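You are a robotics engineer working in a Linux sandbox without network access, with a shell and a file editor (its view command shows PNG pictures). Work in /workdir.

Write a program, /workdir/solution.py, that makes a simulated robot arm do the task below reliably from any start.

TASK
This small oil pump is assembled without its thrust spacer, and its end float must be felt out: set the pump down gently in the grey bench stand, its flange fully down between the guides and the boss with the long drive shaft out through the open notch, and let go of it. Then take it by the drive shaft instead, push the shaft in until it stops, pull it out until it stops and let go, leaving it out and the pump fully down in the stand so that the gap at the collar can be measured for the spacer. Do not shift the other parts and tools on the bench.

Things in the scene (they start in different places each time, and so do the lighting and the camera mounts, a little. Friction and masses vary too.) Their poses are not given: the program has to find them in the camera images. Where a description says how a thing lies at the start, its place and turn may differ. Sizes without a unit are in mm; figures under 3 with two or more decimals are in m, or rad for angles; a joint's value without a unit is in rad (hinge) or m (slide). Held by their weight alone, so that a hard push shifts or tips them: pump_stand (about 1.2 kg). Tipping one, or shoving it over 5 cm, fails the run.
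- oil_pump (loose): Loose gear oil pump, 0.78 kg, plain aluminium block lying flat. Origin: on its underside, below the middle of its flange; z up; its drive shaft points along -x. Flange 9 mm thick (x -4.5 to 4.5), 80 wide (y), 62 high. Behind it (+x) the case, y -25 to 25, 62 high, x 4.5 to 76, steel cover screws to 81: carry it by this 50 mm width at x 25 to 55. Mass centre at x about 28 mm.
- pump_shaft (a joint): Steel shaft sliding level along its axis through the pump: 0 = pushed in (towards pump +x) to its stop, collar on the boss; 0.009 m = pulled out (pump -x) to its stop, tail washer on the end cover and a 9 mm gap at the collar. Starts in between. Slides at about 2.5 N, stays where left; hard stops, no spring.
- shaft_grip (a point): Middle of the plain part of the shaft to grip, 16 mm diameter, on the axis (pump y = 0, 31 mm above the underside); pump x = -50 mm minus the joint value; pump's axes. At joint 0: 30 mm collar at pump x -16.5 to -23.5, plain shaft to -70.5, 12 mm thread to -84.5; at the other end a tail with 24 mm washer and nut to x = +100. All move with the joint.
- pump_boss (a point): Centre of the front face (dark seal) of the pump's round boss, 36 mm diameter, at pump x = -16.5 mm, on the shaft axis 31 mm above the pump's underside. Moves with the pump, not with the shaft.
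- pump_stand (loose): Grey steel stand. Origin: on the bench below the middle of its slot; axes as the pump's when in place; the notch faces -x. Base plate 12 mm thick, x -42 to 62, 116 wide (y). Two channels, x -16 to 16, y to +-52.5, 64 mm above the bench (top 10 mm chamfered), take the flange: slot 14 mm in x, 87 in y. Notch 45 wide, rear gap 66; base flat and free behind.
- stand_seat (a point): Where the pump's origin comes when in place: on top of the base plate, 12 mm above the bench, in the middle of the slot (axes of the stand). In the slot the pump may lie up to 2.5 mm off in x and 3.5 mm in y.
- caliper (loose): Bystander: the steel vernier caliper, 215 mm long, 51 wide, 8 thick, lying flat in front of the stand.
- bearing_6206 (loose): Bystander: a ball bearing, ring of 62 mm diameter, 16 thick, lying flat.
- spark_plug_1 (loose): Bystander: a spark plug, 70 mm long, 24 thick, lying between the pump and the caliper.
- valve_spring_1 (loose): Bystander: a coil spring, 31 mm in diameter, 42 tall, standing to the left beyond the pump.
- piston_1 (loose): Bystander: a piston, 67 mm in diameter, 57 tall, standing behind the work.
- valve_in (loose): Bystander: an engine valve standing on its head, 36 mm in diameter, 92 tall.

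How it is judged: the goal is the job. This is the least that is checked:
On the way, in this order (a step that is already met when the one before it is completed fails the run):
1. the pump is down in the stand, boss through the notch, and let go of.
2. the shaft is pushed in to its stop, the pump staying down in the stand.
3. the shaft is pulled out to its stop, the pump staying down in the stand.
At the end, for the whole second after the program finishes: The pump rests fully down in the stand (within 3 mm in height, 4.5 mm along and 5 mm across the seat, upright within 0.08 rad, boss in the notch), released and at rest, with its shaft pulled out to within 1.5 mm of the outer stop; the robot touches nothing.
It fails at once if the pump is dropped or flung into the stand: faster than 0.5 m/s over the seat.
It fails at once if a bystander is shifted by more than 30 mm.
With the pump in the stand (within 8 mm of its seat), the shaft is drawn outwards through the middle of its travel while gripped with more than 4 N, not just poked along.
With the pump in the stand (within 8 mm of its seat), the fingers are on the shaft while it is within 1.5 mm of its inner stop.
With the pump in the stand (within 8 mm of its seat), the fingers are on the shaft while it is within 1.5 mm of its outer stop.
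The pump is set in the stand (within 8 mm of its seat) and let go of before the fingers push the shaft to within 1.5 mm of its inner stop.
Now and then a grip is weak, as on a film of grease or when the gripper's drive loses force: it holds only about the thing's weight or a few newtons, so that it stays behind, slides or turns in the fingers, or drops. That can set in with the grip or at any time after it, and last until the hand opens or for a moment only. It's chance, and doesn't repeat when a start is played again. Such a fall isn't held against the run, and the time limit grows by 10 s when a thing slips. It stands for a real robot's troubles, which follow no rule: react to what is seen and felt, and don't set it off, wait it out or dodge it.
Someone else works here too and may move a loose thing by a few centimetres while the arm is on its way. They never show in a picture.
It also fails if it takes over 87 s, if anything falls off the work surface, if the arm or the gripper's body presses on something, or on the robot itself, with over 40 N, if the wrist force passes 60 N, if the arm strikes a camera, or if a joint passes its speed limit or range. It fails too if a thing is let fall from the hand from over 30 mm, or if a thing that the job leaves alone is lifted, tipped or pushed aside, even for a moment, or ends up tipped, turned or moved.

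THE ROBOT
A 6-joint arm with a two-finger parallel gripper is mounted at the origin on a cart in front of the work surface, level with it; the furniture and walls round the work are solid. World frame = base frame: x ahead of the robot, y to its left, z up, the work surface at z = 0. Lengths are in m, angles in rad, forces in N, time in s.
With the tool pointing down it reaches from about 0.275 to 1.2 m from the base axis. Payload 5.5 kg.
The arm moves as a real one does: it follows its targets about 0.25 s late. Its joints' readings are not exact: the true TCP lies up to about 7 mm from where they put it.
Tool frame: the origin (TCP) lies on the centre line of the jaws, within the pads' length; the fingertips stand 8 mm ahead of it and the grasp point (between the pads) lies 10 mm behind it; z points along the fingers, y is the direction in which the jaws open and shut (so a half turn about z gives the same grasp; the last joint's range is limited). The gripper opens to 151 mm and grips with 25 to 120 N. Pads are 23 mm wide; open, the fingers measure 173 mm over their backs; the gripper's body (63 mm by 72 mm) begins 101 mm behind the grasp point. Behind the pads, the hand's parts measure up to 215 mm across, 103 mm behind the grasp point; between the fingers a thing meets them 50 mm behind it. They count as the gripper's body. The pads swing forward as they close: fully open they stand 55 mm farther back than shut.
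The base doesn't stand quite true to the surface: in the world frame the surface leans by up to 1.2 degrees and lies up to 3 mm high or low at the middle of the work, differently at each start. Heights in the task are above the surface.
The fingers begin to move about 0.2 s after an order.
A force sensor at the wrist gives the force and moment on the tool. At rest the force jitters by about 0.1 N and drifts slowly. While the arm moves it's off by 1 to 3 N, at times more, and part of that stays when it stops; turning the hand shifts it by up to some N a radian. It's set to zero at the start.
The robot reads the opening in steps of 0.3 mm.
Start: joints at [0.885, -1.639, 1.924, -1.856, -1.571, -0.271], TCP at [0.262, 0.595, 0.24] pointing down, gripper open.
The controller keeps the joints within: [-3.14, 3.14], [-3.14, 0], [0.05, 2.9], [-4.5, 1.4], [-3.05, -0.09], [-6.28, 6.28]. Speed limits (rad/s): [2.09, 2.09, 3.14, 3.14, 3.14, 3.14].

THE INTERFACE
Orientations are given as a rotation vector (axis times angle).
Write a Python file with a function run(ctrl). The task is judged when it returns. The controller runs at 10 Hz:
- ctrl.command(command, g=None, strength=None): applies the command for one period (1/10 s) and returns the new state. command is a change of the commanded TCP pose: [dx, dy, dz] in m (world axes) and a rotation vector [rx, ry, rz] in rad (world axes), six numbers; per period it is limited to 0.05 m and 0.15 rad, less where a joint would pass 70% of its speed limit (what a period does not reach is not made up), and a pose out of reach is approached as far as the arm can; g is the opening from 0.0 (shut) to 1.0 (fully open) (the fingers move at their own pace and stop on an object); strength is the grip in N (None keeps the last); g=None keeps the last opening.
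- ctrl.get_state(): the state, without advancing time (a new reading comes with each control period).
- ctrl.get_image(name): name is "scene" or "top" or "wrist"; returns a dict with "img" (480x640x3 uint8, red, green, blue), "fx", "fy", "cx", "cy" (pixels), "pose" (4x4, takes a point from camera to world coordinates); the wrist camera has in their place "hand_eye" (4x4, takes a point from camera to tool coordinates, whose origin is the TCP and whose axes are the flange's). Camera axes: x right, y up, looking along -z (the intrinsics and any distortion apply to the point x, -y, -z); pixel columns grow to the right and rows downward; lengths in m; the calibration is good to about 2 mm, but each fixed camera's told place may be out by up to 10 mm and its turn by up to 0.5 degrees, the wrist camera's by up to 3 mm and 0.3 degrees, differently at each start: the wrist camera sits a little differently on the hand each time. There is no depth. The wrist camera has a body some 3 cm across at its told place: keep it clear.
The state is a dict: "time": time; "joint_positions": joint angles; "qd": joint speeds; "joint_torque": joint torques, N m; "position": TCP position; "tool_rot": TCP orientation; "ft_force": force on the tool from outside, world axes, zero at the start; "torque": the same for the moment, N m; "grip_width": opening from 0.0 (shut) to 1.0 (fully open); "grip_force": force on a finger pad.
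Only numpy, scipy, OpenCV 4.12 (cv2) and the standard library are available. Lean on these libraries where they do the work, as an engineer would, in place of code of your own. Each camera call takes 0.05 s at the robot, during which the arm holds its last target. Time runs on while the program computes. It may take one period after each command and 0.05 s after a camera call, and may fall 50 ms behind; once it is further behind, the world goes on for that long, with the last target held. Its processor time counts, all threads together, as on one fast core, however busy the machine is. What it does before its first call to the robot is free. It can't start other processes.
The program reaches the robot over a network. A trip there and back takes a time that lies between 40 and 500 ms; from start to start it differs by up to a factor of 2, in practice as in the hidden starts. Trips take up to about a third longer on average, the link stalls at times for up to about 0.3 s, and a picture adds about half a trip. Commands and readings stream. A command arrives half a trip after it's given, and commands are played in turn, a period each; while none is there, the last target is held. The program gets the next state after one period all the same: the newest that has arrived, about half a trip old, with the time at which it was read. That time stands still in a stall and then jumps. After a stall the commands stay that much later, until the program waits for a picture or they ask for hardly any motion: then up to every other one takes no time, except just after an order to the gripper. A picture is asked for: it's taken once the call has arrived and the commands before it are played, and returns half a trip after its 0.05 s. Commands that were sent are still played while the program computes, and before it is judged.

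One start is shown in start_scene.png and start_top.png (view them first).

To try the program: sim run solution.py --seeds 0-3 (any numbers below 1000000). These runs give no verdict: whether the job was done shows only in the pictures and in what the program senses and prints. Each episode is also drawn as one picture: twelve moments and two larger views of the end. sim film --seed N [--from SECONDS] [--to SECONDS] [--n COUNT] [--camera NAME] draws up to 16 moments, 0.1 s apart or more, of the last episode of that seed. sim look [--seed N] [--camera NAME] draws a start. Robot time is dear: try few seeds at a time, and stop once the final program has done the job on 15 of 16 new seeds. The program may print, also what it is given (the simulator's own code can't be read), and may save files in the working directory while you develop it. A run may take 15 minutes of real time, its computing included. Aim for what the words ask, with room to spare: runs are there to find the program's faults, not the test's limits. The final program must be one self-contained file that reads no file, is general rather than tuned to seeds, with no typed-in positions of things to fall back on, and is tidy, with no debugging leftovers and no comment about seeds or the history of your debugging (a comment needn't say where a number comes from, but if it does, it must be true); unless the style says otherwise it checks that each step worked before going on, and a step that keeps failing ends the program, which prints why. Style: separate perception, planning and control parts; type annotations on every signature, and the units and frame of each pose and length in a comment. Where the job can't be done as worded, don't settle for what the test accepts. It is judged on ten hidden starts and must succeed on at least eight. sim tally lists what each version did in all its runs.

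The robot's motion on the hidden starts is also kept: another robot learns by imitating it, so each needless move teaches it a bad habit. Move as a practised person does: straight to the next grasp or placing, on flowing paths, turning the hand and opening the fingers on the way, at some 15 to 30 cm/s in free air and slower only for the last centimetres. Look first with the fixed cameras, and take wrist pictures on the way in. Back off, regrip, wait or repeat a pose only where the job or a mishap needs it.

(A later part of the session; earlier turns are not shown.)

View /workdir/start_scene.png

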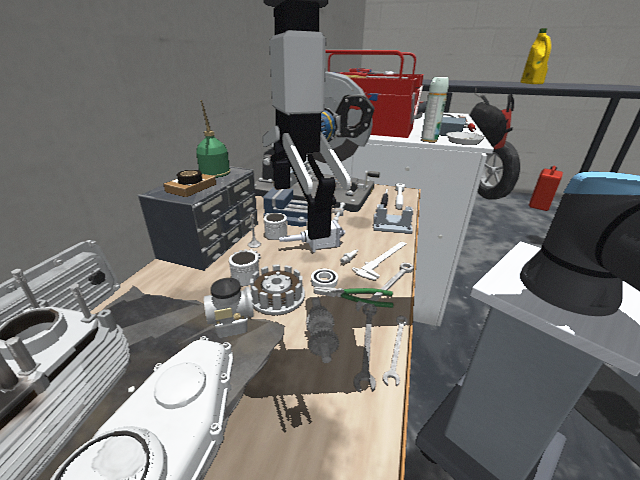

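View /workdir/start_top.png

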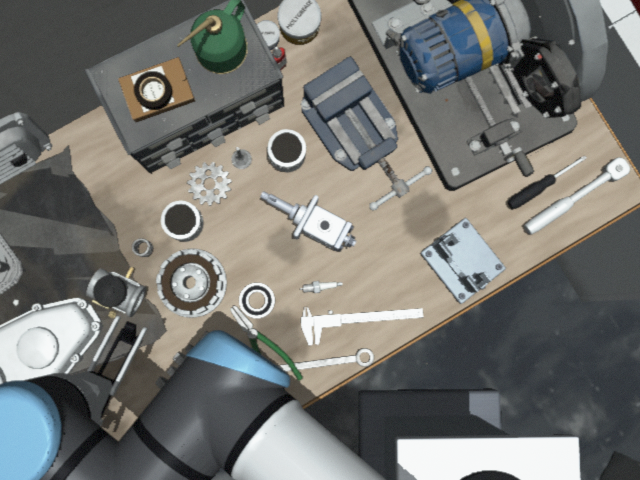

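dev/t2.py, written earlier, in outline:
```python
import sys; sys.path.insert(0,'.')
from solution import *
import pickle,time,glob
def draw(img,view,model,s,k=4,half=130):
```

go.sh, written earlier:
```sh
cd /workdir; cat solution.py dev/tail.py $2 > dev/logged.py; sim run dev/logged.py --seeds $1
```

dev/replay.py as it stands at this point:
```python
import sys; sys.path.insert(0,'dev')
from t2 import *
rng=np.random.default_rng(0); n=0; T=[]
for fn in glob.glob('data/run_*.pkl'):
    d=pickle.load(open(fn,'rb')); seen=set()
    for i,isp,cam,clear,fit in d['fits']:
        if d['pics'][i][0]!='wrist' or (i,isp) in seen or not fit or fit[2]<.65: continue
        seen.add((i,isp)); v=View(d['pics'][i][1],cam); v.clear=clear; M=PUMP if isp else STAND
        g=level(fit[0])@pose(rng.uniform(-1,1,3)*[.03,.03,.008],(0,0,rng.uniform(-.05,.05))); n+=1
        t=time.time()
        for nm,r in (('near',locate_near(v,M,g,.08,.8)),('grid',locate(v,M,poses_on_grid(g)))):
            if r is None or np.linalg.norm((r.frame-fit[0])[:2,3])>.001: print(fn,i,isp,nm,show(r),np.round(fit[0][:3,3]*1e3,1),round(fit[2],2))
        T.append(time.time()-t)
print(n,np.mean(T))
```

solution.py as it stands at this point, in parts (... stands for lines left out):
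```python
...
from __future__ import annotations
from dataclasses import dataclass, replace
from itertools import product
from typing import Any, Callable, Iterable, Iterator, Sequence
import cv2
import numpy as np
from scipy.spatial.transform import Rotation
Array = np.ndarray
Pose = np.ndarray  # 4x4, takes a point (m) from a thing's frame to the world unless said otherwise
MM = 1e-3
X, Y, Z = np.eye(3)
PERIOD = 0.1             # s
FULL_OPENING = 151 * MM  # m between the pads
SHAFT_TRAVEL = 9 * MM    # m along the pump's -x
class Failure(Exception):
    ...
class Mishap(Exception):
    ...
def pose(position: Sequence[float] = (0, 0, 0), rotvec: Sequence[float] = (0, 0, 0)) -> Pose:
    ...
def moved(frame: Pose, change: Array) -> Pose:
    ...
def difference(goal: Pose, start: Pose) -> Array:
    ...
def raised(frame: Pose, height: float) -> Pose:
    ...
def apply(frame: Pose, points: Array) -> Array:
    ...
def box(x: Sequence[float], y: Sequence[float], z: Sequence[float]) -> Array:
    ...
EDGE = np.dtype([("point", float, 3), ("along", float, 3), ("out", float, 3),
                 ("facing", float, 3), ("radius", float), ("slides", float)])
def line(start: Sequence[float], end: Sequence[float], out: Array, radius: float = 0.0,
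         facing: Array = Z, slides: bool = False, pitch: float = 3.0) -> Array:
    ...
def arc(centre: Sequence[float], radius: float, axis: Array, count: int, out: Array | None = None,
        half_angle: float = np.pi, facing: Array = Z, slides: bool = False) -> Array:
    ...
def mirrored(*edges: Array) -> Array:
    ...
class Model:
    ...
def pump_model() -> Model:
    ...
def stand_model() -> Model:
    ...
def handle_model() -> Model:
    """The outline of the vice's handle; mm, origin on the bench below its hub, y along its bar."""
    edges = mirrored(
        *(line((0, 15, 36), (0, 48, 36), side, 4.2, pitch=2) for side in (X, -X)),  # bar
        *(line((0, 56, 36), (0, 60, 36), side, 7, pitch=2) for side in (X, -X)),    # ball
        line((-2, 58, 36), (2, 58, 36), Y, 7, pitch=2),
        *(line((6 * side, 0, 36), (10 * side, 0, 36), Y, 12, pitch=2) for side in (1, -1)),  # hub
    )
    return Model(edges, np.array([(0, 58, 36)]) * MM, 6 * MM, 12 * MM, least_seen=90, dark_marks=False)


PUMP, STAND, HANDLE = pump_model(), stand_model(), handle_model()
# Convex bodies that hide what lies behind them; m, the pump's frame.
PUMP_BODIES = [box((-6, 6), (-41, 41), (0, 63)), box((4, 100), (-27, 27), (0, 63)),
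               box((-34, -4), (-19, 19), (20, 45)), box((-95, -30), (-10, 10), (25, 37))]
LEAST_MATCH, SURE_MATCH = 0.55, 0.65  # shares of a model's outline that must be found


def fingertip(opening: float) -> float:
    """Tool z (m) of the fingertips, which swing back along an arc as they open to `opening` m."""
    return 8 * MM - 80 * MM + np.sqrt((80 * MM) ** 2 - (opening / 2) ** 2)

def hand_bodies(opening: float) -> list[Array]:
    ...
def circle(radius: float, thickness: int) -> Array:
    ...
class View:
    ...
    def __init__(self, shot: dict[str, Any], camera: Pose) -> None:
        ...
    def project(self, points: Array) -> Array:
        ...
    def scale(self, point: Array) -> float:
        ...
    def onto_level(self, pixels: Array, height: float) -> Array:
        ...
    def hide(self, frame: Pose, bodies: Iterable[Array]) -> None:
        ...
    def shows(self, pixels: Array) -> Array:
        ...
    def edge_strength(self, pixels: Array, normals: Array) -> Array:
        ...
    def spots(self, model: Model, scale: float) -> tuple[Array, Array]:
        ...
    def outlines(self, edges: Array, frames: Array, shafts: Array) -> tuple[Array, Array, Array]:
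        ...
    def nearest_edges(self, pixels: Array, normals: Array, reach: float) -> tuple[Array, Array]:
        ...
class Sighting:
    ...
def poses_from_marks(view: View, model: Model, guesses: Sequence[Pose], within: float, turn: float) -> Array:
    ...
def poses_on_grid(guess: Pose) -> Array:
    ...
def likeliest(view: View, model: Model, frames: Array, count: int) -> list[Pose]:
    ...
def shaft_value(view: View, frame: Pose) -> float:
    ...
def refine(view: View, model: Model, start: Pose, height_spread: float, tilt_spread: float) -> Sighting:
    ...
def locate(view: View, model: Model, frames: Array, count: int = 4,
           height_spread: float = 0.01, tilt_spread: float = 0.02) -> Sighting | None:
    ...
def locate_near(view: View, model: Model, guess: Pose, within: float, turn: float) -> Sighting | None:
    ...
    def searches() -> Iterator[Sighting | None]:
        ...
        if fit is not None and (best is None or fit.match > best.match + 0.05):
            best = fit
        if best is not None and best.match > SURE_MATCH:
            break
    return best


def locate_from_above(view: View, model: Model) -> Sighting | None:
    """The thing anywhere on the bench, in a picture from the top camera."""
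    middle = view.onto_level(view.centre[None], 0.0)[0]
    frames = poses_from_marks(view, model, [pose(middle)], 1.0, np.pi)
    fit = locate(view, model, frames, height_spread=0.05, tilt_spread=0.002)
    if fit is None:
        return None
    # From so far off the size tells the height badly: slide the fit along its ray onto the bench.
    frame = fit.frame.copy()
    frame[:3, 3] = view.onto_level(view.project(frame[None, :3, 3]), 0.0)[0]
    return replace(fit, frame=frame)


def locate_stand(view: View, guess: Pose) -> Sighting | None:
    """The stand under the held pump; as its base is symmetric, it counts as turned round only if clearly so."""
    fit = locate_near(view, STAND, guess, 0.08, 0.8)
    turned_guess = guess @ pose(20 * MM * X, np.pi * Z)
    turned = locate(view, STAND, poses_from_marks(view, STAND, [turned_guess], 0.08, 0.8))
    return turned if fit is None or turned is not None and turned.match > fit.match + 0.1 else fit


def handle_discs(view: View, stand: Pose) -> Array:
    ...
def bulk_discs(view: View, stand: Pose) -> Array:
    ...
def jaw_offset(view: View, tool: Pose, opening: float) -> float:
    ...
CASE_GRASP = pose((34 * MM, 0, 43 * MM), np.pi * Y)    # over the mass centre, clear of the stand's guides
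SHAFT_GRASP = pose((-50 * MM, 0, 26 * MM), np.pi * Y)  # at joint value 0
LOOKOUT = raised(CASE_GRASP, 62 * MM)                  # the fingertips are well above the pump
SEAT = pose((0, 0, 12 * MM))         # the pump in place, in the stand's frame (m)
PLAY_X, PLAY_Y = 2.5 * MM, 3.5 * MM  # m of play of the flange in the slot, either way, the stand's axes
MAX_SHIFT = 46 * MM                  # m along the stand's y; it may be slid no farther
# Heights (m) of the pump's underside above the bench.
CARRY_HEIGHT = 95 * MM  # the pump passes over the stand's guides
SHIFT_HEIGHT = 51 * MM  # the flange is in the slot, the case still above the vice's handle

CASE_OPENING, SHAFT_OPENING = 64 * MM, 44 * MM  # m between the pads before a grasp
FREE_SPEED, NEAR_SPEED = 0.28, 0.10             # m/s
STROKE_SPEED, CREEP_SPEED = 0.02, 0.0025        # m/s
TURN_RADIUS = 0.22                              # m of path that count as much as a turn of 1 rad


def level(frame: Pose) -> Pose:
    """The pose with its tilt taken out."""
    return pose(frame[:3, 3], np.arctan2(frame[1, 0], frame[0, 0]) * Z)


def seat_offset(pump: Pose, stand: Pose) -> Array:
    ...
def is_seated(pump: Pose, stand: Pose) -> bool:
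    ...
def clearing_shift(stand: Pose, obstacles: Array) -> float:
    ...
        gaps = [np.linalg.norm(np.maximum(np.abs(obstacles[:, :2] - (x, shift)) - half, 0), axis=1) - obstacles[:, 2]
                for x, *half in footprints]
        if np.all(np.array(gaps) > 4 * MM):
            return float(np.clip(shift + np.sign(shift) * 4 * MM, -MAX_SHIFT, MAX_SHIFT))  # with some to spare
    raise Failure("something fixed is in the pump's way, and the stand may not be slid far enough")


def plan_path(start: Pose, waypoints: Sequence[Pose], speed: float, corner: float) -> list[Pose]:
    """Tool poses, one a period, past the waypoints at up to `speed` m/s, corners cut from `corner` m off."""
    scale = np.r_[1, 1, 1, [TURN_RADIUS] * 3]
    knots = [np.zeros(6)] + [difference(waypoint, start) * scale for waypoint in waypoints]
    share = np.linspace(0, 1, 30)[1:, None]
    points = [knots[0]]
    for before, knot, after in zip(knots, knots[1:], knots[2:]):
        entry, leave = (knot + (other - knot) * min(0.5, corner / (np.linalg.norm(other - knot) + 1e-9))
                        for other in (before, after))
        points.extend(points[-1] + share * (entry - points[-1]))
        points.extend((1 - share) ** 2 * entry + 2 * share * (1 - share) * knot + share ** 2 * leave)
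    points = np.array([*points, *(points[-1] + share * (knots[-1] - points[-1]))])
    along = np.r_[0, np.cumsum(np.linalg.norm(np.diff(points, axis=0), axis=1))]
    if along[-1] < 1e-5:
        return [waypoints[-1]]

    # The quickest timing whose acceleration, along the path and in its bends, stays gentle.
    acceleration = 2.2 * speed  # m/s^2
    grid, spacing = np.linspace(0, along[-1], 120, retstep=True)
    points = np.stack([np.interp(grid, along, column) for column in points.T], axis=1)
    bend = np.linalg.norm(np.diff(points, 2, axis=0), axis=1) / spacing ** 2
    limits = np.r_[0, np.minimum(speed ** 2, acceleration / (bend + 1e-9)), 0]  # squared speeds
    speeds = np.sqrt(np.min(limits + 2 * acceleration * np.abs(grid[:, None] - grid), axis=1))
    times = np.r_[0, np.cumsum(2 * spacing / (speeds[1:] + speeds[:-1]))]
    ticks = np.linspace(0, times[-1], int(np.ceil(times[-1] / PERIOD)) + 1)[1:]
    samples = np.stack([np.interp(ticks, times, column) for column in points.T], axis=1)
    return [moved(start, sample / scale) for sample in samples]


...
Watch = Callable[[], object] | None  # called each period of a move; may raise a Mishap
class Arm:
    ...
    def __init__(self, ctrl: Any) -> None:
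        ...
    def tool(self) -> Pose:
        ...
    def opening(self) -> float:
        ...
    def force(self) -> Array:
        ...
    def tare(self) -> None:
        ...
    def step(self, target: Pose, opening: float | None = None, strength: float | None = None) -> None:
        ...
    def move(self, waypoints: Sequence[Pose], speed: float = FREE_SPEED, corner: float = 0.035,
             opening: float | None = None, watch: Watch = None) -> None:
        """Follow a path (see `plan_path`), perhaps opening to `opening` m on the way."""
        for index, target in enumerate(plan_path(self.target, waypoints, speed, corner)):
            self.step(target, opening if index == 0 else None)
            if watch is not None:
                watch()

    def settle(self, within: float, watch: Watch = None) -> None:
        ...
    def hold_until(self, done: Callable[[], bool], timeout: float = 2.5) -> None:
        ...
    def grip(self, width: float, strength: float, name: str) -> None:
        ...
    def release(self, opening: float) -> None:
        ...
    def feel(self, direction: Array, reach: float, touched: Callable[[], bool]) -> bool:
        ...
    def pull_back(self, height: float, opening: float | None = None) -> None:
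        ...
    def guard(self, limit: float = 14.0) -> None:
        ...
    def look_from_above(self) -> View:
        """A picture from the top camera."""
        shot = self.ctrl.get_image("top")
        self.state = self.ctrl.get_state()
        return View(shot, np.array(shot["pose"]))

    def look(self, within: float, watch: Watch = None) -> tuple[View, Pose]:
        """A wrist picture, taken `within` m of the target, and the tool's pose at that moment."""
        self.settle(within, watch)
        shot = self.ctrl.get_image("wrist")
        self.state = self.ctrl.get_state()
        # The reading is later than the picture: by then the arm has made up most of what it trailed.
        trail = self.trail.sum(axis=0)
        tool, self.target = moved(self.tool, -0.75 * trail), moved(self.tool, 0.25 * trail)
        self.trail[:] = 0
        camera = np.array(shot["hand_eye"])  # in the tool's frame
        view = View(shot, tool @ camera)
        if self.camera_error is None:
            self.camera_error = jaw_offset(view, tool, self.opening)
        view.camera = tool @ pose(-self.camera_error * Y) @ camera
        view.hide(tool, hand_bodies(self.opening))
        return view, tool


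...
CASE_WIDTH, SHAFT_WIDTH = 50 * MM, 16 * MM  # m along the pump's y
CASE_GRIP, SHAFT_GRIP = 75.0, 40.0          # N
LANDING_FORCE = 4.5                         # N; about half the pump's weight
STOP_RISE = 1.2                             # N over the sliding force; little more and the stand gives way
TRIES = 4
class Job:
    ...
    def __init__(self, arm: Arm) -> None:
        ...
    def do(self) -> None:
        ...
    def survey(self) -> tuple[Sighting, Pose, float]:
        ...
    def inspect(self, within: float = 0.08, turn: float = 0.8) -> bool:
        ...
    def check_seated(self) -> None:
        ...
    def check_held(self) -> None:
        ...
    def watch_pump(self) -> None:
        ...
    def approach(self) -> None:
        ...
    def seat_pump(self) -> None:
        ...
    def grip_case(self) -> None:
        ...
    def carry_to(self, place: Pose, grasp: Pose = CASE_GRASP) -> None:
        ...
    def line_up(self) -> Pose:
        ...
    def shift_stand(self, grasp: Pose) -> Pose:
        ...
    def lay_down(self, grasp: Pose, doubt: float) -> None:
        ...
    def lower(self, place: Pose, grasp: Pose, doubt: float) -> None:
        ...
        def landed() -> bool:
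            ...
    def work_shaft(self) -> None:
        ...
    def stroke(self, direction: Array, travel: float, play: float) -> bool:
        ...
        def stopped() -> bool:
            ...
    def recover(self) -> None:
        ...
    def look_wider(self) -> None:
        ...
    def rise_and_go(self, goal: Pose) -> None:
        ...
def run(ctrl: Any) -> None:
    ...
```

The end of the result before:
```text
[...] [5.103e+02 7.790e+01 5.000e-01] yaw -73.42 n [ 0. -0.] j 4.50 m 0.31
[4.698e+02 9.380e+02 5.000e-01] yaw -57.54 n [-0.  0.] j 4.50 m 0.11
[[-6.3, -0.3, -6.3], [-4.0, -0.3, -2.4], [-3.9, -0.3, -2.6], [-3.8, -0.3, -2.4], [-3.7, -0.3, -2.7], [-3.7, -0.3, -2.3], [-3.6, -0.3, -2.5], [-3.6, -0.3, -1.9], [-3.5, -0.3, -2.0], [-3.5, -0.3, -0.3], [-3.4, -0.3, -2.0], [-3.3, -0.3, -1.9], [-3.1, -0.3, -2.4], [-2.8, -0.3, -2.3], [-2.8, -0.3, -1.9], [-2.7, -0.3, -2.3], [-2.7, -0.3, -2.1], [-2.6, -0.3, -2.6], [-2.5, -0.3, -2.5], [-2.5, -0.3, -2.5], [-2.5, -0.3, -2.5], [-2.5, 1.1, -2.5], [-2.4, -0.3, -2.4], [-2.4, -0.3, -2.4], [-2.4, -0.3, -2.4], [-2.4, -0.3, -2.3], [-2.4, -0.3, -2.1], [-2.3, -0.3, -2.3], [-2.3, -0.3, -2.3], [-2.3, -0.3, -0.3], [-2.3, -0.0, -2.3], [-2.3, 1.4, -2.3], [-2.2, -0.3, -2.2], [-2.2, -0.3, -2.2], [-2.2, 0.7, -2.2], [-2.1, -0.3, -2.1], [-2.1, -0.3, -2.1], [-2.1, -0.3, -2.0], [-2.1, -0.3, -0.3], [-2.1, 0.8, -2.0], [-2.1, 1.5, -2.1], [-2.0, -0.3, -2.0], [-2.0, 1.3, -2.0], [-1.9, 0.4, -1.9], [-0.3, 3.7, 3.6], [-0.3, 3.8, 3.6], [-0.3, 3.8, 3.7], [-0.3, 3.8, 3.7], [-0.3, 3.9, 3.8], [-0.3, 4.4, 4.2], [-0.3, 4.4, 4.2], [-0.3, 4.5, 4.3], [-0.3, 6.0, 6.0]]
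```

```bash
cd /workdir && cat > dev/t13.py <<'E'
import sys; sys.path.insert(0,'dev')
from t2 import *
d=pickle.load(open('data/p2.pkl','rb')); R=pickle.load(open('data/tops.pkl','rb'))
e=pickle.load(open('data/run_40842.pkl','rb')); cv2.imwrite('tops/209.png',e['pics'][0][1]['img'][...,::-1])
yaw=lambda f:np.degrees(np.arctan2(f[1,0],f[0,0])); FL=pose(20*MM*X,np.pi*Z); res=[]
for f in sorted(glob.glob('tops/*.png'),key=lambda f:int(f[5:-4])):
    sh=dict(d['top']); sh['img']=cv2.imread(f)[...,::-1]; v=View(sh,np.array(sh['pose']))
    s=locate_from_above(v,STAND).frame
    if not -120<yaw(s)<0: s=s@FL
    a,b=(refine(v,STAND,g,.05,.002) for g in (s,s@FL)); res.append((a.match-b.match,int(f[5:-4]),a,b))
res.sort(key=lambda r:r[0]); pickle.dump([(r[1],r[2].frame,r[3].frame,r[0]) for r in res],open('data/flip.pkl','wb')); print([(round(r[0],2),r[1]) for r in res[:20]]); out=[]
for m,k,a,b in res[:12]:
    sh['img']=cv2.imread(f'tops/{k}.png')[...,::-1]; v=View(sh,np.array(sh['pose'])); out.append(draw(sh['img'],v,STAND,a,k=4,half=55))
cv2.imwrite('m.png',np.vstack([np.hstack(out[i:i+4]) for i in range(0,12,4)]))
E
python3 dev/t13.py
```

View /workdir/m.png

```text
[(np.float64(-0.03), 404), (np.float64(0.03), 364), (np.float64(0.04), 346), (np.float64(0.05), 117), (np.float64(0.05), 309), (np.float64(0.05), 104), (np.float64(0.06), 25), (np.float64(0.06), 55), (np.float64(0.07), 53), (np.float64(0.07), 209), (np.float64(0.07), 416), (np.float64(0.07), 381), (np.float64(0.08), 68), (np.float64(0.08), 405), (np.float64(0.09), 354), (np.float64(0.09), 33), (np.float64(0.09), 88), (np.float64(0.09), 99), (np.float64(0.09), 372), (np.float64(0.1), 39)]
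```

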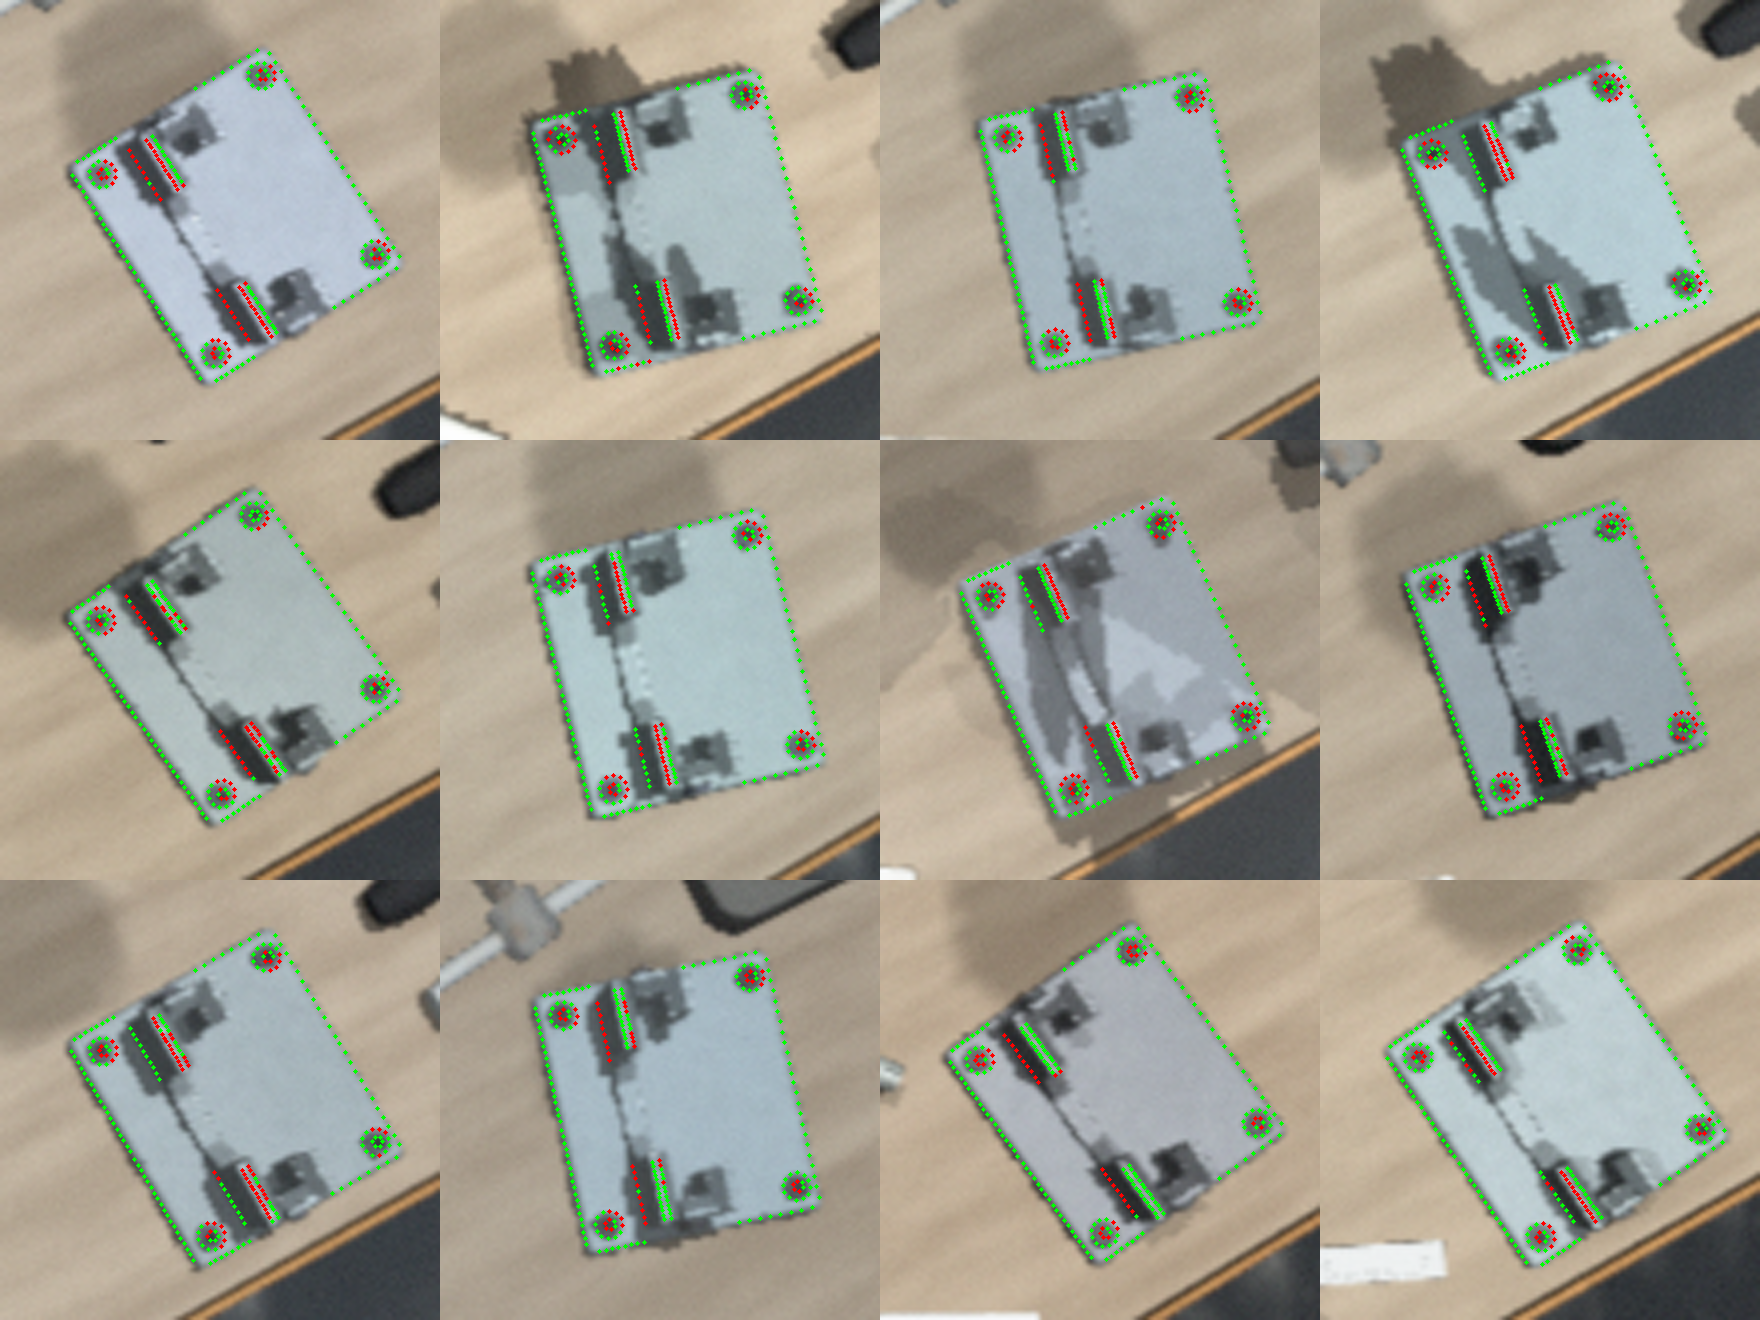

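```bash
cd /workdir && cat > dev/t14.py <<'E'
import sys; sys.path.insert(0,'dev')
from t2 import *
d=pickle.load(open('data/p2.pkl','rb')); F=pickle.load(open('data/flip.pkl','rb')); FL=pose(20*MM*X,np.pi*Z); res={}
for k,a,b,m in F:
    sh=dict(d['top']); sh['img']=cv2.imread(f'tops/{k}.png')[...,::-1]; v=View(sh,np.array(sh['pose']))
    for xs in ((-16,),(-16,-14),(-16,-12),(-14,)):
        P=box(xs,(-46,-38,-30,30,38,46),(28,38,48))
        l=[cv2.remap(v.light,np.float32(v.project(apply(f,P)))[None],None,1).mean() for f in (a,a@FL)]
        res.setdefault(xs,[]).append((round(float(l[1]-l[0]),2),k))
for xs,r in res.items(): print(xs,sorted(r)[:6],np.median([x for x,_ in r]))
E
python3 dev/t14.py
```

```text
(-16,) [(-0.09, 378), (-0.0, 52), (0.1, 23), (0.12, 358), (0.22, 70), (0.23, 90)] 0.72
(-16, -14) [(-0.1, 378), (-0.03, 52), (0.09, 23), (0.09, 358), (0.21, 70), (0.21, 90)] 0.64
(-16, -12) [(-0.12, 378), (-0.08, 52), (0.03, 358), (0.05, 23), (0.15, 70), (0.16, 90)] 0.52
(-14,) [(-0.11, 378), (-0.05, 52), (0.05, 358), (0.07, 23), (0.2, 90), (0.21, 70)] 0.57
```

```bash
cd /workdir && python3 - <<'E'
s=open('solution.py').read()
def rep(a,b):
    global s
    assert s.count(a)==1,a
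    s=s.replace(a,b)
rep('''LEAST_MATCH, SURE_MATCH''','''FRONT_WALLS = box((-16,), (-46, -38, -30, 30, 38, 46), (28, 38, 48))  # points on them; m, the stand's frame
TURNED_ROUND = pose(20 * MM * X, np.pi * Z)  # m, the stand's frame; its base plate looks the same after this
LEAST_MATCH, SURE_MATCH''')
rep('''def locate_from_above(view: View, model: Model) -> Sighting | None:
''','''def right_way_round(view: View, stand: Sighting) -> Sighting:
    """The stand as found or turned round, whichever fits better and has the darker front walls."""
    def merit(fit: Sighting) -> float:
        pixels = np.float32(view.project(apply(fit.frame, FRONT_WALLS)))
        return fit.match - 0.4 * cv2.remap(view.light, pixels[None], None, cv2.INTER_LINEAR).mean()

    return max(stand, refine(view, STAND, stand.frame @ TURNED_ROUND, 0.05, 0.002), key=merit)


def locate_from_above(view: View, model: Model) -> Sighting | None:
''')
rep('''        return None
    # From so far off''','''        return None
    if model is STAND:
        fit = right_way_round(view, fit)
    # From so far off''')
rep('''    turned_guess = guess @ pose(20 * MM * X, np.pi * Z)
    turned = locate(view, STAND, poses_from_marks(view, STAND, [turned_guess], 0.08, 0.8))
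''','''    turned = locate(view, STAND, poses_from_marks(view, STAND, [guess @ TURNED_ROUND], 0.08, 0.8))
''')
rep('''def plan_path(start: Pose, waypoints: Sequence[Pose], speed: float, corner: float) -> list[Pose]:
    """Tool poses, one a period, past the waypoints at up to `speed` m/s, corners cut from `corner` m off."""
    scale = np.r_[1, 1, 1, [TURN_RADIUS] * 3]
    knots = [np.zeros(6)] + [difference(waypoint, start) * scale for waypoint in waypoints]
''','''def way_to(goal: Pose, start: Pose, last_joint: float) -> Array:
    """The tool's `difference`, but the long way round if the last joint (rad at the start) needs that."""
    change = difference(goal, start)
    swing = np.arctan2(goal[1, 3], goal[0, 3]) - np.arctan2(start[1, 3], start[0, 3])  # rad, of the first joint
    if abs(change[5]) > 1 and abs(last_joint + swing - change[5]) > LAST_JOINT_RANGE:
        change[3:] *= 1 - 2 * np.pi / np.linalg.norm(change[3:])
    return change


def plan_path(start: Pose, last_joint: float, waypoints: Sequence[Pose], speed: float, corner: float) -> list[Pose]:
    """Tool poses, one a period, past the waypoints at up to `speed` m/s, corners cut from `corner` m off."""
    scale = np.r_[1, 1, 1, [TURN_RADIUS] * 3]
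    knots = [np.zeros(6)] + [way_to(waypoint, start, last_joint) * scale for waypoint in waypoints]
''')
rep('''# m of path that count as much as a turn of 1 rad
''','''# m of path that count as much as a turn of 1 rad
LAST_JOINT_RANGE = 5.2                          # rad either way after a large turn, leaving room for small ones
''')
rep('''        for index, target in enumerate(plan_path(self.target, waypoints, speed, corner)):
''','''        path = plan_path(self.target, self.state["joint_positions"][5], waypoints, speed, corner)
        for index, target in enumerate(path):
''')
rep('''        self.state = self.ctrl.get_state()
        # The reading is later''','''        self.state = self.ctrl.get_state()
        miss = difference(self.target, self.tool)
        if np.linalg.norm(miss[:3]) > 0.05 or np.linalg.norm(miss[3:]) > 0.25:
            raise Failure("the arm did not get to where it was sent")
        # The reading is later''')
open('solution.py','w').write(s)
E
cat > dev/t15.py <<'E'
import sys; sys.path.insert(0,'dev')
from t2 import *
d=pickle.load(open('data/p2.pkl','rb')); F=pickle.load(open('data/flip.pkl','rb')); r=[]
yaw=lambda f:np.degrees(np.arctan2(f[1,0],f[0,0]))
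def margin(v):
    s=locate_from_above(v,STAND); assert -120<yaw(s.frame)<0
    a,b=(refine(v,STAND,g,.05,.002) for g in (s.frame,s.frame@TURNED_ROUND))
    m=lambda fit:fit.match-.4*cv2.remap(v.light,np.float32(v.project(apply(fit.frame,FRONT_WALLS)))[None],None,1).mean()
    return round(float(m(a)-m(b)),2)
for k,*_ in F:
    sh=dict(d['top']); sh['img']=cv2.imread(f'tops/{k}.png')[...,::-1]; r.append((margin(View(sh,np.array(sh['pose']))),k))
print('looks',sorted(r)[:10]); r=[]; miss=[]
for fn in glob.glob('data/run_*.pkl'):
    e=pickle.load(open(fn,'rb')); sh=e['pics'][0][1]; r.append((margin(View(sh,np.array(sh['pose']))),fn[9:-4]))
print('runs',len(r),sorted(r)[:10])
# long way round
st=pose((.5,.07,.14),np.pi*Y); g=moved(st,np.r_[0,.02,0,0.01,0,3.1])
for q in (-5.05,-2):
    P=plan_path(st,q,[g],.28,.035); C=np.array([difference(b,a) for a,b in zip([st]+P,P)])
    print(q,np.round(C.sum(0),3),np.abs(C[:,3:]).max(),np.abs(P[-1]-g).max(),min(-p[2,2] for p in P))
E
python3 dev/t15.py
```

```text
looks [(0.13, 378), (0.14, 23), (0.17, 52), (0.24, 70), (0.25, 358), (0.26, 90), (0.26, 404), (0.28, 68), (0.28, 379), (0.29, 25)]
runs 53 [(0.11, '52511'), (0.25, '23385'), (0.25, '40842'), (0.33, '39360'), (0.34, '11376'), (0.35, '3701'), (0.37, '22437'), (0.38, '44680'), (0.38, '54334'), (0.39, '4670')]
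-5.05 [ 0.     0.02   0.    -0.01  -0.    -3.183] 0.12538749259406556 6.938893903907228e-16 0.9999791894270389
-2 [ 0.    0.02  0.    0.01 -0.    3.1 ] 0.12684020094539122 0.0 0.9999791975544396
```

```bash
cd /workdir && cat > dev/inj3.py <<'E'

_rw=right_way_round
def right_way_round(view,stand):
    s=_rw(view,stand); return replace(s,frame=s.frame@TURNED_ROUND)
E
bash dev/go.sh 209 dev/inj3.py; md5sum solution.py; sim run solution.py --seeds 209
```

```text
seed 209: ran (29.95 s, 0.97 s of it while the program computed)
  peaks (forces smoothed over 0.04 s; joint_speed as a share of its limit): {'wrist_N': 13.24, 'joint_speed': 0.43}
  printed:
    0.3 pump  [538.3, 352.5, -33.8] yaw -49.47 n [0.   0.01] j 6.69 m 0.86
    0.4 stand [513.0, 56.5, -23.3] yaw 100.91 n [0. 0.] j 4.50 m 0.67
    0.5 handle [584.2, 139.2, -0.1] yaw 32.88 n [0.03 0.01] j 4.50 m 0.89
    4.0 pump  [538.2, 362.6, 6.4] yaw -49.74 n [ 0.58 -0.14] j 5.27 m 0.93
    10.1 pump  [508.7, 70.0, 92.8] yaw 100.29 n [-0.04 -0.45] j 5.49 m 0.82
    10.1 stand [515.6, 71.8, 6.2] yaw 100.62 n [ 0.11 -0.8 ] j 4.50 m 0.58
    10.4 stand [515.6, 71.7, 6.3] yaw 100.65 n [ 0.16 -0.78] j 4.50 m 0.58
    10.4 stand [511.9, 91.4, 5.9] yaw -79.42 n [-0.02  0.29] j 4.50 m 0.79
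    14.5 pump  [513.1, 82.9, 99.3] yaw -79.08 n [0.11 0.74] j 5.56 m 0.81
    14.6 stand [511.4, 90.3, 6.0] yaw -79.02 n [0.28 0.15] j 4.50 m 0.92
    14.7 stand [515.3, 70.7, 5.7] yaw 101.06 n [ 0.22 -1.25] j 4.50 m 0.73
       feel True crept 3.5 at 1.7 F 6.0
    19.4 pump  [511.6, 90.9, 17.1] yaw -78.69 n [ 0.17 -0.06] j 5.37 m 0.71
    19.5 stand [511.5, 90.5, 5.2] yaw -79.23 n [0.6  0.16] j 4.50 m 0.94
       seat err [-0.4  0.1 -0.1] [0.46 0.13 0.54]
       feel True crept 1.8 at 0.3 F 4.3
       feel True crept 2.3 at 0.6 F 3.8
    28.5 pump  [511.3, 93.8, 17.8] yaw -78.52 n [-0.15  0.12] j 9.04 m 0.74
    28.6 stand [511.2, 91.3, 6.1] yaw -78.77 n [0.99 0.01] j 4.50 m 0.93
       seat err [-2.5  0.4 -0.3] [ 1.1  -0.33  0.25]
    Done: the pump is in the stand with a gap of 9.0 mm at the collar.
    tag 40842
seed 209 drawn, picture: /workdir/pics/film_75_209.png
1 run
0d73754e34ce8f444cd7fe18c6afd21f  solution.py
seed 209: ran (24.82 s, 0.53 s of it while the program computed)
  peaks (forces smoothed over 0.04 s; joint_speed as a share of its limit): {'wrist_N': 11.62, 'joint_speed': 0.32}
  printed:
    Done: the pump is in the stand with a gap of 9.1 mm at the collar.
seed 209 drawn, picture: /workdir/pics/film_76_209.png
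1 run
```

```bash
cd /workdir && sim run solution.py --seeds 212-219 > g1.txt; grep -v drawn g1.txt | sed 's/(forces smoothed.*limit)//'
```

```text
seed 212: ran (28.06 s, 0.63 s of it while the program computed)
  peaks : {'wrist_N': 19.62, 'joint_speed': 0.44}
  printed:
    Done: the pump is in the stand with a gap of 9.0 mm at the collar.
seed 213: ran (24.99 s, 0.59 s of it while the program computed)
  peaks : {'wrist_N': 14.27, 'joint_speed': 0.38}
  printed:
    Done: the pump is in the stand with a gap of 9.3 mm at the collar.
seed 214: ran (32.46 s, 0.57 s of it while the program computed)
  peaks : {'wrist_N': 14.6, 'joint_speed': 0.4}; upsets: ['oil_pump was moved 24 mm at 2.5 s']
  printed:
    Try 1: the pump slipped out of the fingers.
    Done: the pump is in the stand with a gap of 9.2 mm at the collar.
seed 215: ran (24.77 s, 0.61 s of it while the program computed)
  peaks : {'wrist_N': 13.6, 'joint_speed': 0.39}; upsets: ['oil_pump was moved 25 mm at 1.9 s']
  printed:
    Done: the pump is in the stand with a gap of 9.1 mm at the collar.
seed 216: ran (24.99 s, 0.66 s of it while the program computed)
  peaks : {'wrist_N': 13.2, 'joint_speed': 0.37}; upsets: ['oil_pump was moved 17 mm at 2.2 s']
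  printed:
    Done: the pump is in the stand with a gap of 9.3 mm at the collar.
seed 217: ran (24.25 s, 0.63 s of it while the program computed)
  peaks : {'wrist_N': 13.62, 'joint_speed': 0.26}
  printed:
    Done: the pump is in the stand with a gap of 9.1 mm at the collar.
seed 218: ran (27.81 s, 0.71 s of it while the program computed)
  peaks : {'wrist_N': 22.41, 'joint_speed': 0.39}; upsets: ['oil_pump was moved 30 mm at 2.6 s']
  printed:
    Done: the pump is in the stand with a gap of 9.1 mm at the collar.
seed 219: ran (24.27 s, 0.58 s of it while the program computed)
  peaks : {'wrist_N': 20.89, 'joint_speed': 0.34}; upsets: ['oil_pump was moved 19 mm at 2.2 s']
  printed:
    Done: the pump is in the stand with a gap of 9.0 mm at the collar.
8 run
```

```bash
cd /workdir && sim run solution.py --seeds 220-227 > g2.txt; grep -v drawn g2.txt | sed 's/(forces smoothed.*limit)//'; grep -h drawn g1.txt g2.txt
```

```text
seed 220: ran (26.19 s, 0.62 s of it while the program computed)
  peaks : {'wrist_N': 12.67, 'joint_speed': 0.4}
  printed:
    Done: the pump is in the stand with a gap of 9.1 mm at the collar.
seed 221: ran (26.52 s, 0.56 s of it while the program computed)
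  peaks : {'wrist_N': 16.95, 'joint_speed': 0.39}; upsets: ['oil_pump was moved 17 mm at 2.5 s']
  printed:
    Done: the pump is in the stand with a gap of 9.4 mm at the collar.
seed 222: ran (26.69 s, 0.62 s of it while the program computed)
  peaks : {'wrist_N': 16.04, 'joint_speed': 0.36}; upsets: ['oil_pump was moved 31 mm at 3.1 s']
  printed:
    Done: the pump is in the stand with a gap of 9.2 mm at the collar.
seed 223: ran (26.22 s, 0.6 s of it while the program computed)
  peaks : {'wrist_N': 15.85, 'joint_speed': 0.42}; upsets: ['oil_pump was moved 23 mm at 2.4 s']
  printed:
    Done: the pump is in the stand with a gap of 9.0 mm at the collar.
seed 224: ran (25.35 s, 0.59 s of it while the program computed)
  peaks : {'wrist_N': 16.76, 'joint_speed': 0.43}
  printed:
    Done: the pump is in the stand with a gap of 9.1 mm at the collar.
seed 225: ran (26.78 s, 0.54 s of it while the program computed)
  peaks : {'wrist_N': 16.44, 'joint_speed': 0.41}; upsets: ['pump_stand was moved 20 mm at 4.2 s']
  printed:
    Done: the pump is in the stand with a gap of 9.1 mm at the collar.
seed 226: ran (25.69 s, 0.68 s of it while the program computed)
  peaks : {'wrist_N': 18.21, 'joint_speed': 0.32}; upsets: ['oil_pump was moved 32 mm at 2.2 s']
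  printed:
    Done: the pump is in the stand with a gap of 9.4 mm at the collar.
seed 227: ran (26.28 s, 0.48 s of it while the program computed)
  peaks : {'wrist_N': 13.49, 'joint_speed': 0.36}; upsets: ['oil_pump was moved 24 mm at 3.0 s']
  printed:
    Done: the pump is in the stand with a gap of 9.0 mm at the collar.
8 run
seed 212 drawn, picture: /workdir/pics/film_84_212.png
seed 213 drawn, picture: /workdir/pics/film_84_213.png
seed 214 drawn, picture: /workdir/pics/film_84_214.png
seed 215 drawn, picture: /workdir/pics/film_84_215.png
seed 216 drawn, picture: /workdir/pics/film_84_216.png
seed 217 drawn, picture: /workdir/pics/film_84_217.png
seed 218 drawn, picture: /workdir/pics/film_84_218.png
seed 219 drawn, picture: /workdir/pics/film_84_219.png
seed 220 drawn, picture: /workdir/pics/film_92_220.png
seed 221 drawn, picture: /workdir/pics/film_92_221.png
seed 222 drawn, picture: /workdir/pics/film_92_222.png
seed 223 drawn, picture: /workdir/pics/film_92_223.png
seed 224 drawn, picture: /workdir/pics/film_92_224.png
seed 225 drawn, picture: /workdir/pics/film_92_225.png
seed 226 drawn, picture: /workdir/pics/film_92_226.png
seed 227 drawn, picture: /workdir/pics/film_92_227.png
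```

```bash
cd /workdir && python3 - <<'E'
import cv2,glob,numpy as np,subprocess,re
W=[];D=[]
for s in range(212,228):
    a=cv2.imread(glob.glob(f'pics/film_*_{s}.png')[0]); w=a[675:1035,150:450].copy(); cv2.putText(w,str(s),(4,350),0,.7,(0,255,0),2); W.append(w)
    f=subprocess.run(f'sim film --seed {s} --from 0 --to 90 --n 2 --camera top',shell=True,capture_output=True,text=True).stdout
    b=cv2.imread(f.split('picture: ')[1].strip()); D.append(b)
print(D[0].shape)
cv2.imwrite('m.png',np.vstack([np.hstack(W[i:i+6]+[W[0]*0]*(6-len(W[i:i+6]))) for i in range(0,16,6)]))
import pickle; pickle.dump(D,open('data/ba.pkl','wb')); cv2.imwrite('m2.png',D[2])
E
sim tally | tail -12
```

View /workdir/m.png

View /workdir/m2.png

```text
(450, 1200, 3)
version 6, dev/logged.py: 8 runs, on seeds 5-12; peak wrist force 24 N, highest fall 0 mm, largest shift of a thing to be left alone 0 mm
version 7, dev/logged.py: 12 runs, on seeds 14-25; peak wrist force 60 N, highest fall 0 mm, largest shift of a thing to be left alone 0 mm
version 8, dev/logged.py: 16 runs, on seeds 14,24,26-37,96,110; peak wrist force 22 N, highest fall 0 mm, largest shift of a thing to be left alone 0 mm
version 9, dev/logged.py: 3 runs, on seeds 40-42; peak wrist force 69 N, highest fall 71 mm, largest shift of a thing to be left alone 0 mm
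version 10, dev/logged.py: 3 runs, on seeds 40-41,43; peak wrist force 62 N, highest fall 58 mm, largest shift of a thing to be left alone 0 mm
version 11, dev/logged.py: 6 runs, on seeds 44-45,73,75,82,116; peak wrist force 17 N, highest fall 0 mm, largest shift of a thing to be left alone 0 mm
version 12, solution.py: 4 runs, on seeds 200-203; peak wrist force 70 N, highest fall 0 mm, largest shift of a thing to be left alone 0 mm
version 13, dev/logged.py: 1 runs, on seeds 201; peak wrist force 61 N, highest fall 0 mm, largest shift of a thing to be left alone 0 mm
version 14, solution.py: 9 runs, on seeds 201,204-211; peak wrist force 27 N, highest fall 2 mm, largest shift of a thing to be left alone 0 mm
version 15, dev/logged.py: 1 runs, on seeds 209; peak wrist force 12 N, highest fall 595 mm, largest shift of a thing to be left alone 0 mm
version 16, dev/logged.py: 1 runs, on seeds 209; peak wrist force 13 N, highest fall 0 mm, largest shift of a thing to be left alone 0 mm
version 17, solution.py as it stands: 17 runs, on seeds 209,212-227; peak wrist force 22 N, highest fall 0 mm, largest shift of a thing to be left alone 0 mm
```

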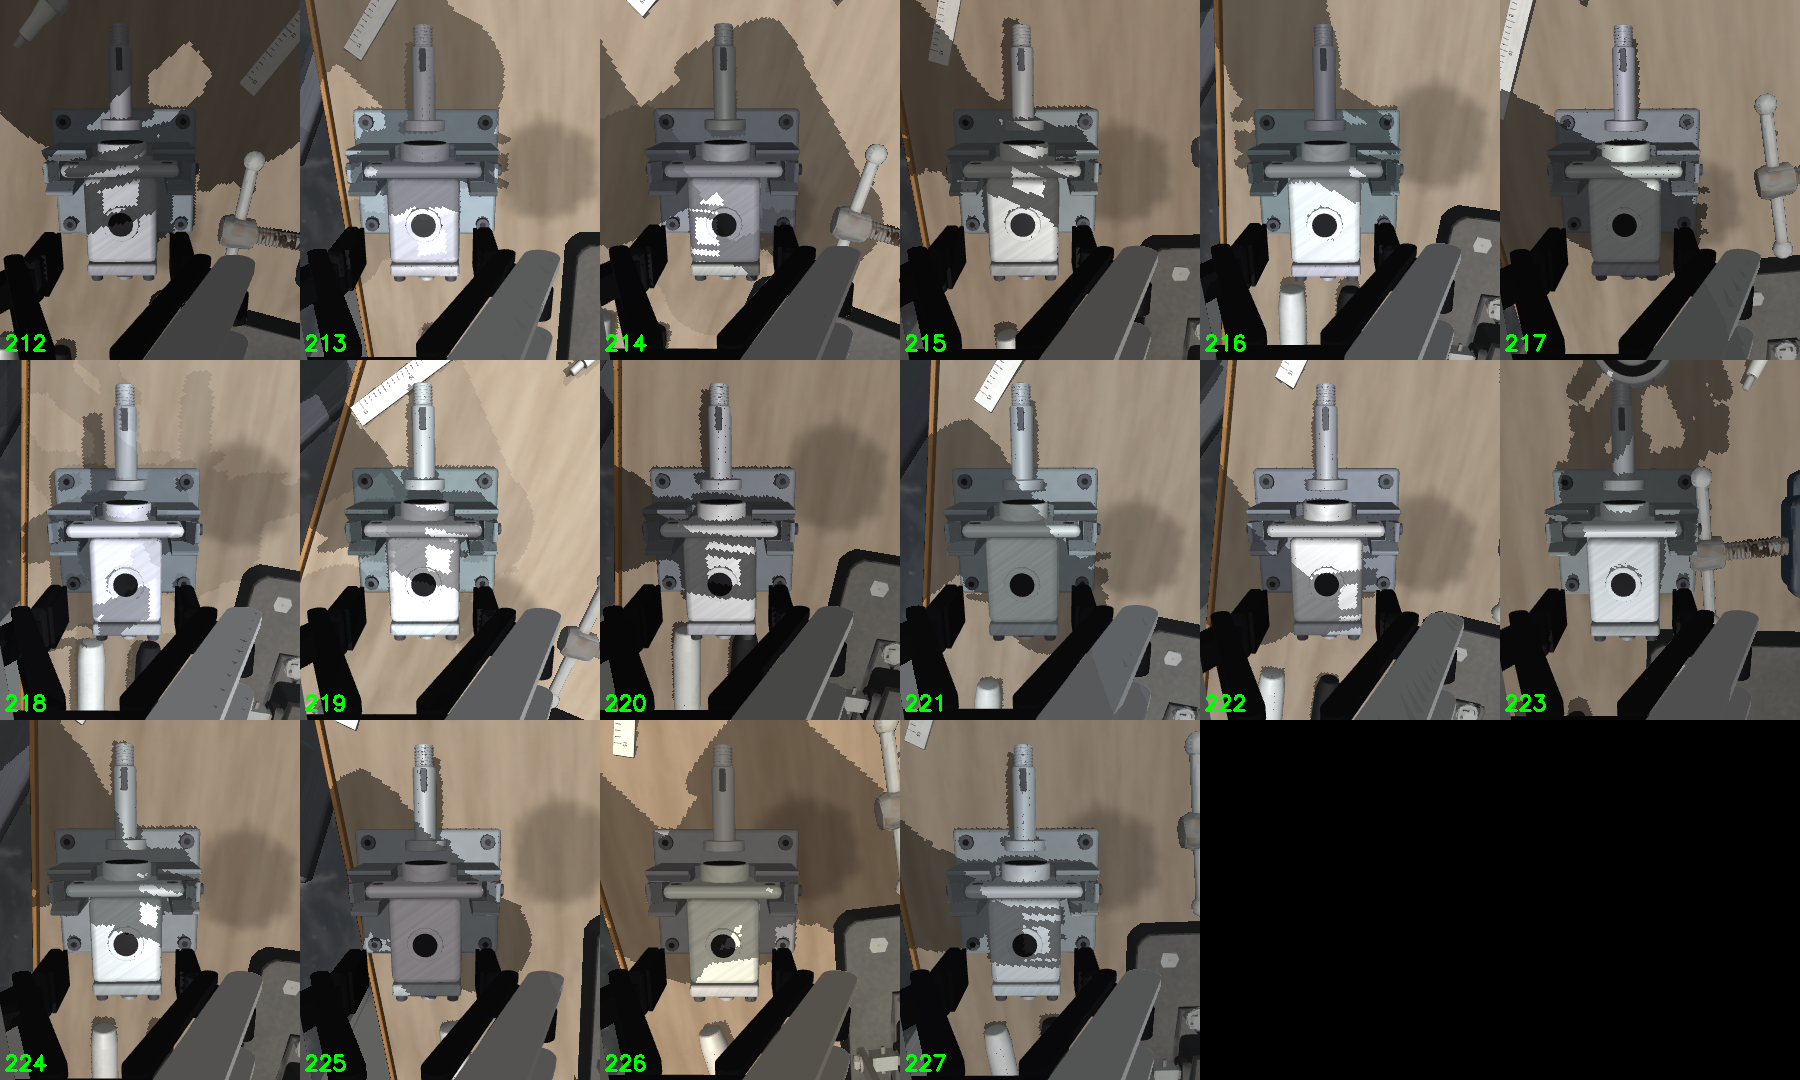

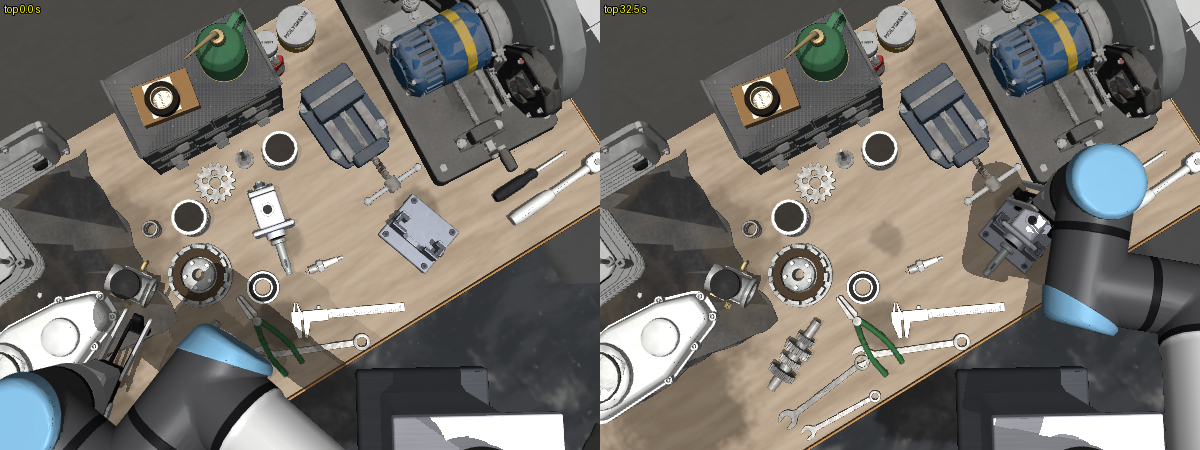

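```bash
cd /workdir && md5sum solution.py && awk 'length>120' solution.py | wc -l && grep -nE "seed|pickle|open\(|debug|TODO" solution.py; sim tally | head -8
```

```text
0d73754e34ce8f444cd7fe18c6afd21f  solution.py
0
versions 1-5: 11 runs
version 6, dev/logged.py: 8 runs, on seeds 5-12; peak wrist force 24 N, highest fall 0 mm, largest shift of a thing to be left alone 0 mm
version 7, dev/logged.py: 12 runs, on seeds 14-25; peak wrist force 60 N, highest fall 0 mm, largest shift of a thing to be left alone 0 mm
version 8, dev/logged.py: 16 runs, on seeds 14,24,26-37,96,110; peak wrist force 22 N, highest fall 0 mm, largest shift of a thing to be left alone 0 mm
version 9, dev/logged.py: 3 runs, on seeds 40-42; peak wrist force 69 N, highest fall 71 mm, largest shift of a thing to be left alone 0 mm
version 10, dev/logged.py: 3 runs, on seeds 40-41,43; peak wrist force 62 N, highest fall 58 mm, largest shift of a thing to be left alone 0 mm
version 11, dev/logged.py: 6 runs, on seeds 44-45,73,75,82,116; peak wrist force 17 N, highest fall 0 mm, largest shift of a thing to be left alone 0 mm
version 12, solution.py: 4 runs, on seeds 200-203; peak wrist force 70 N, highest fall 0 mm, largest shift of a thing to be left alone 0 mm
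```

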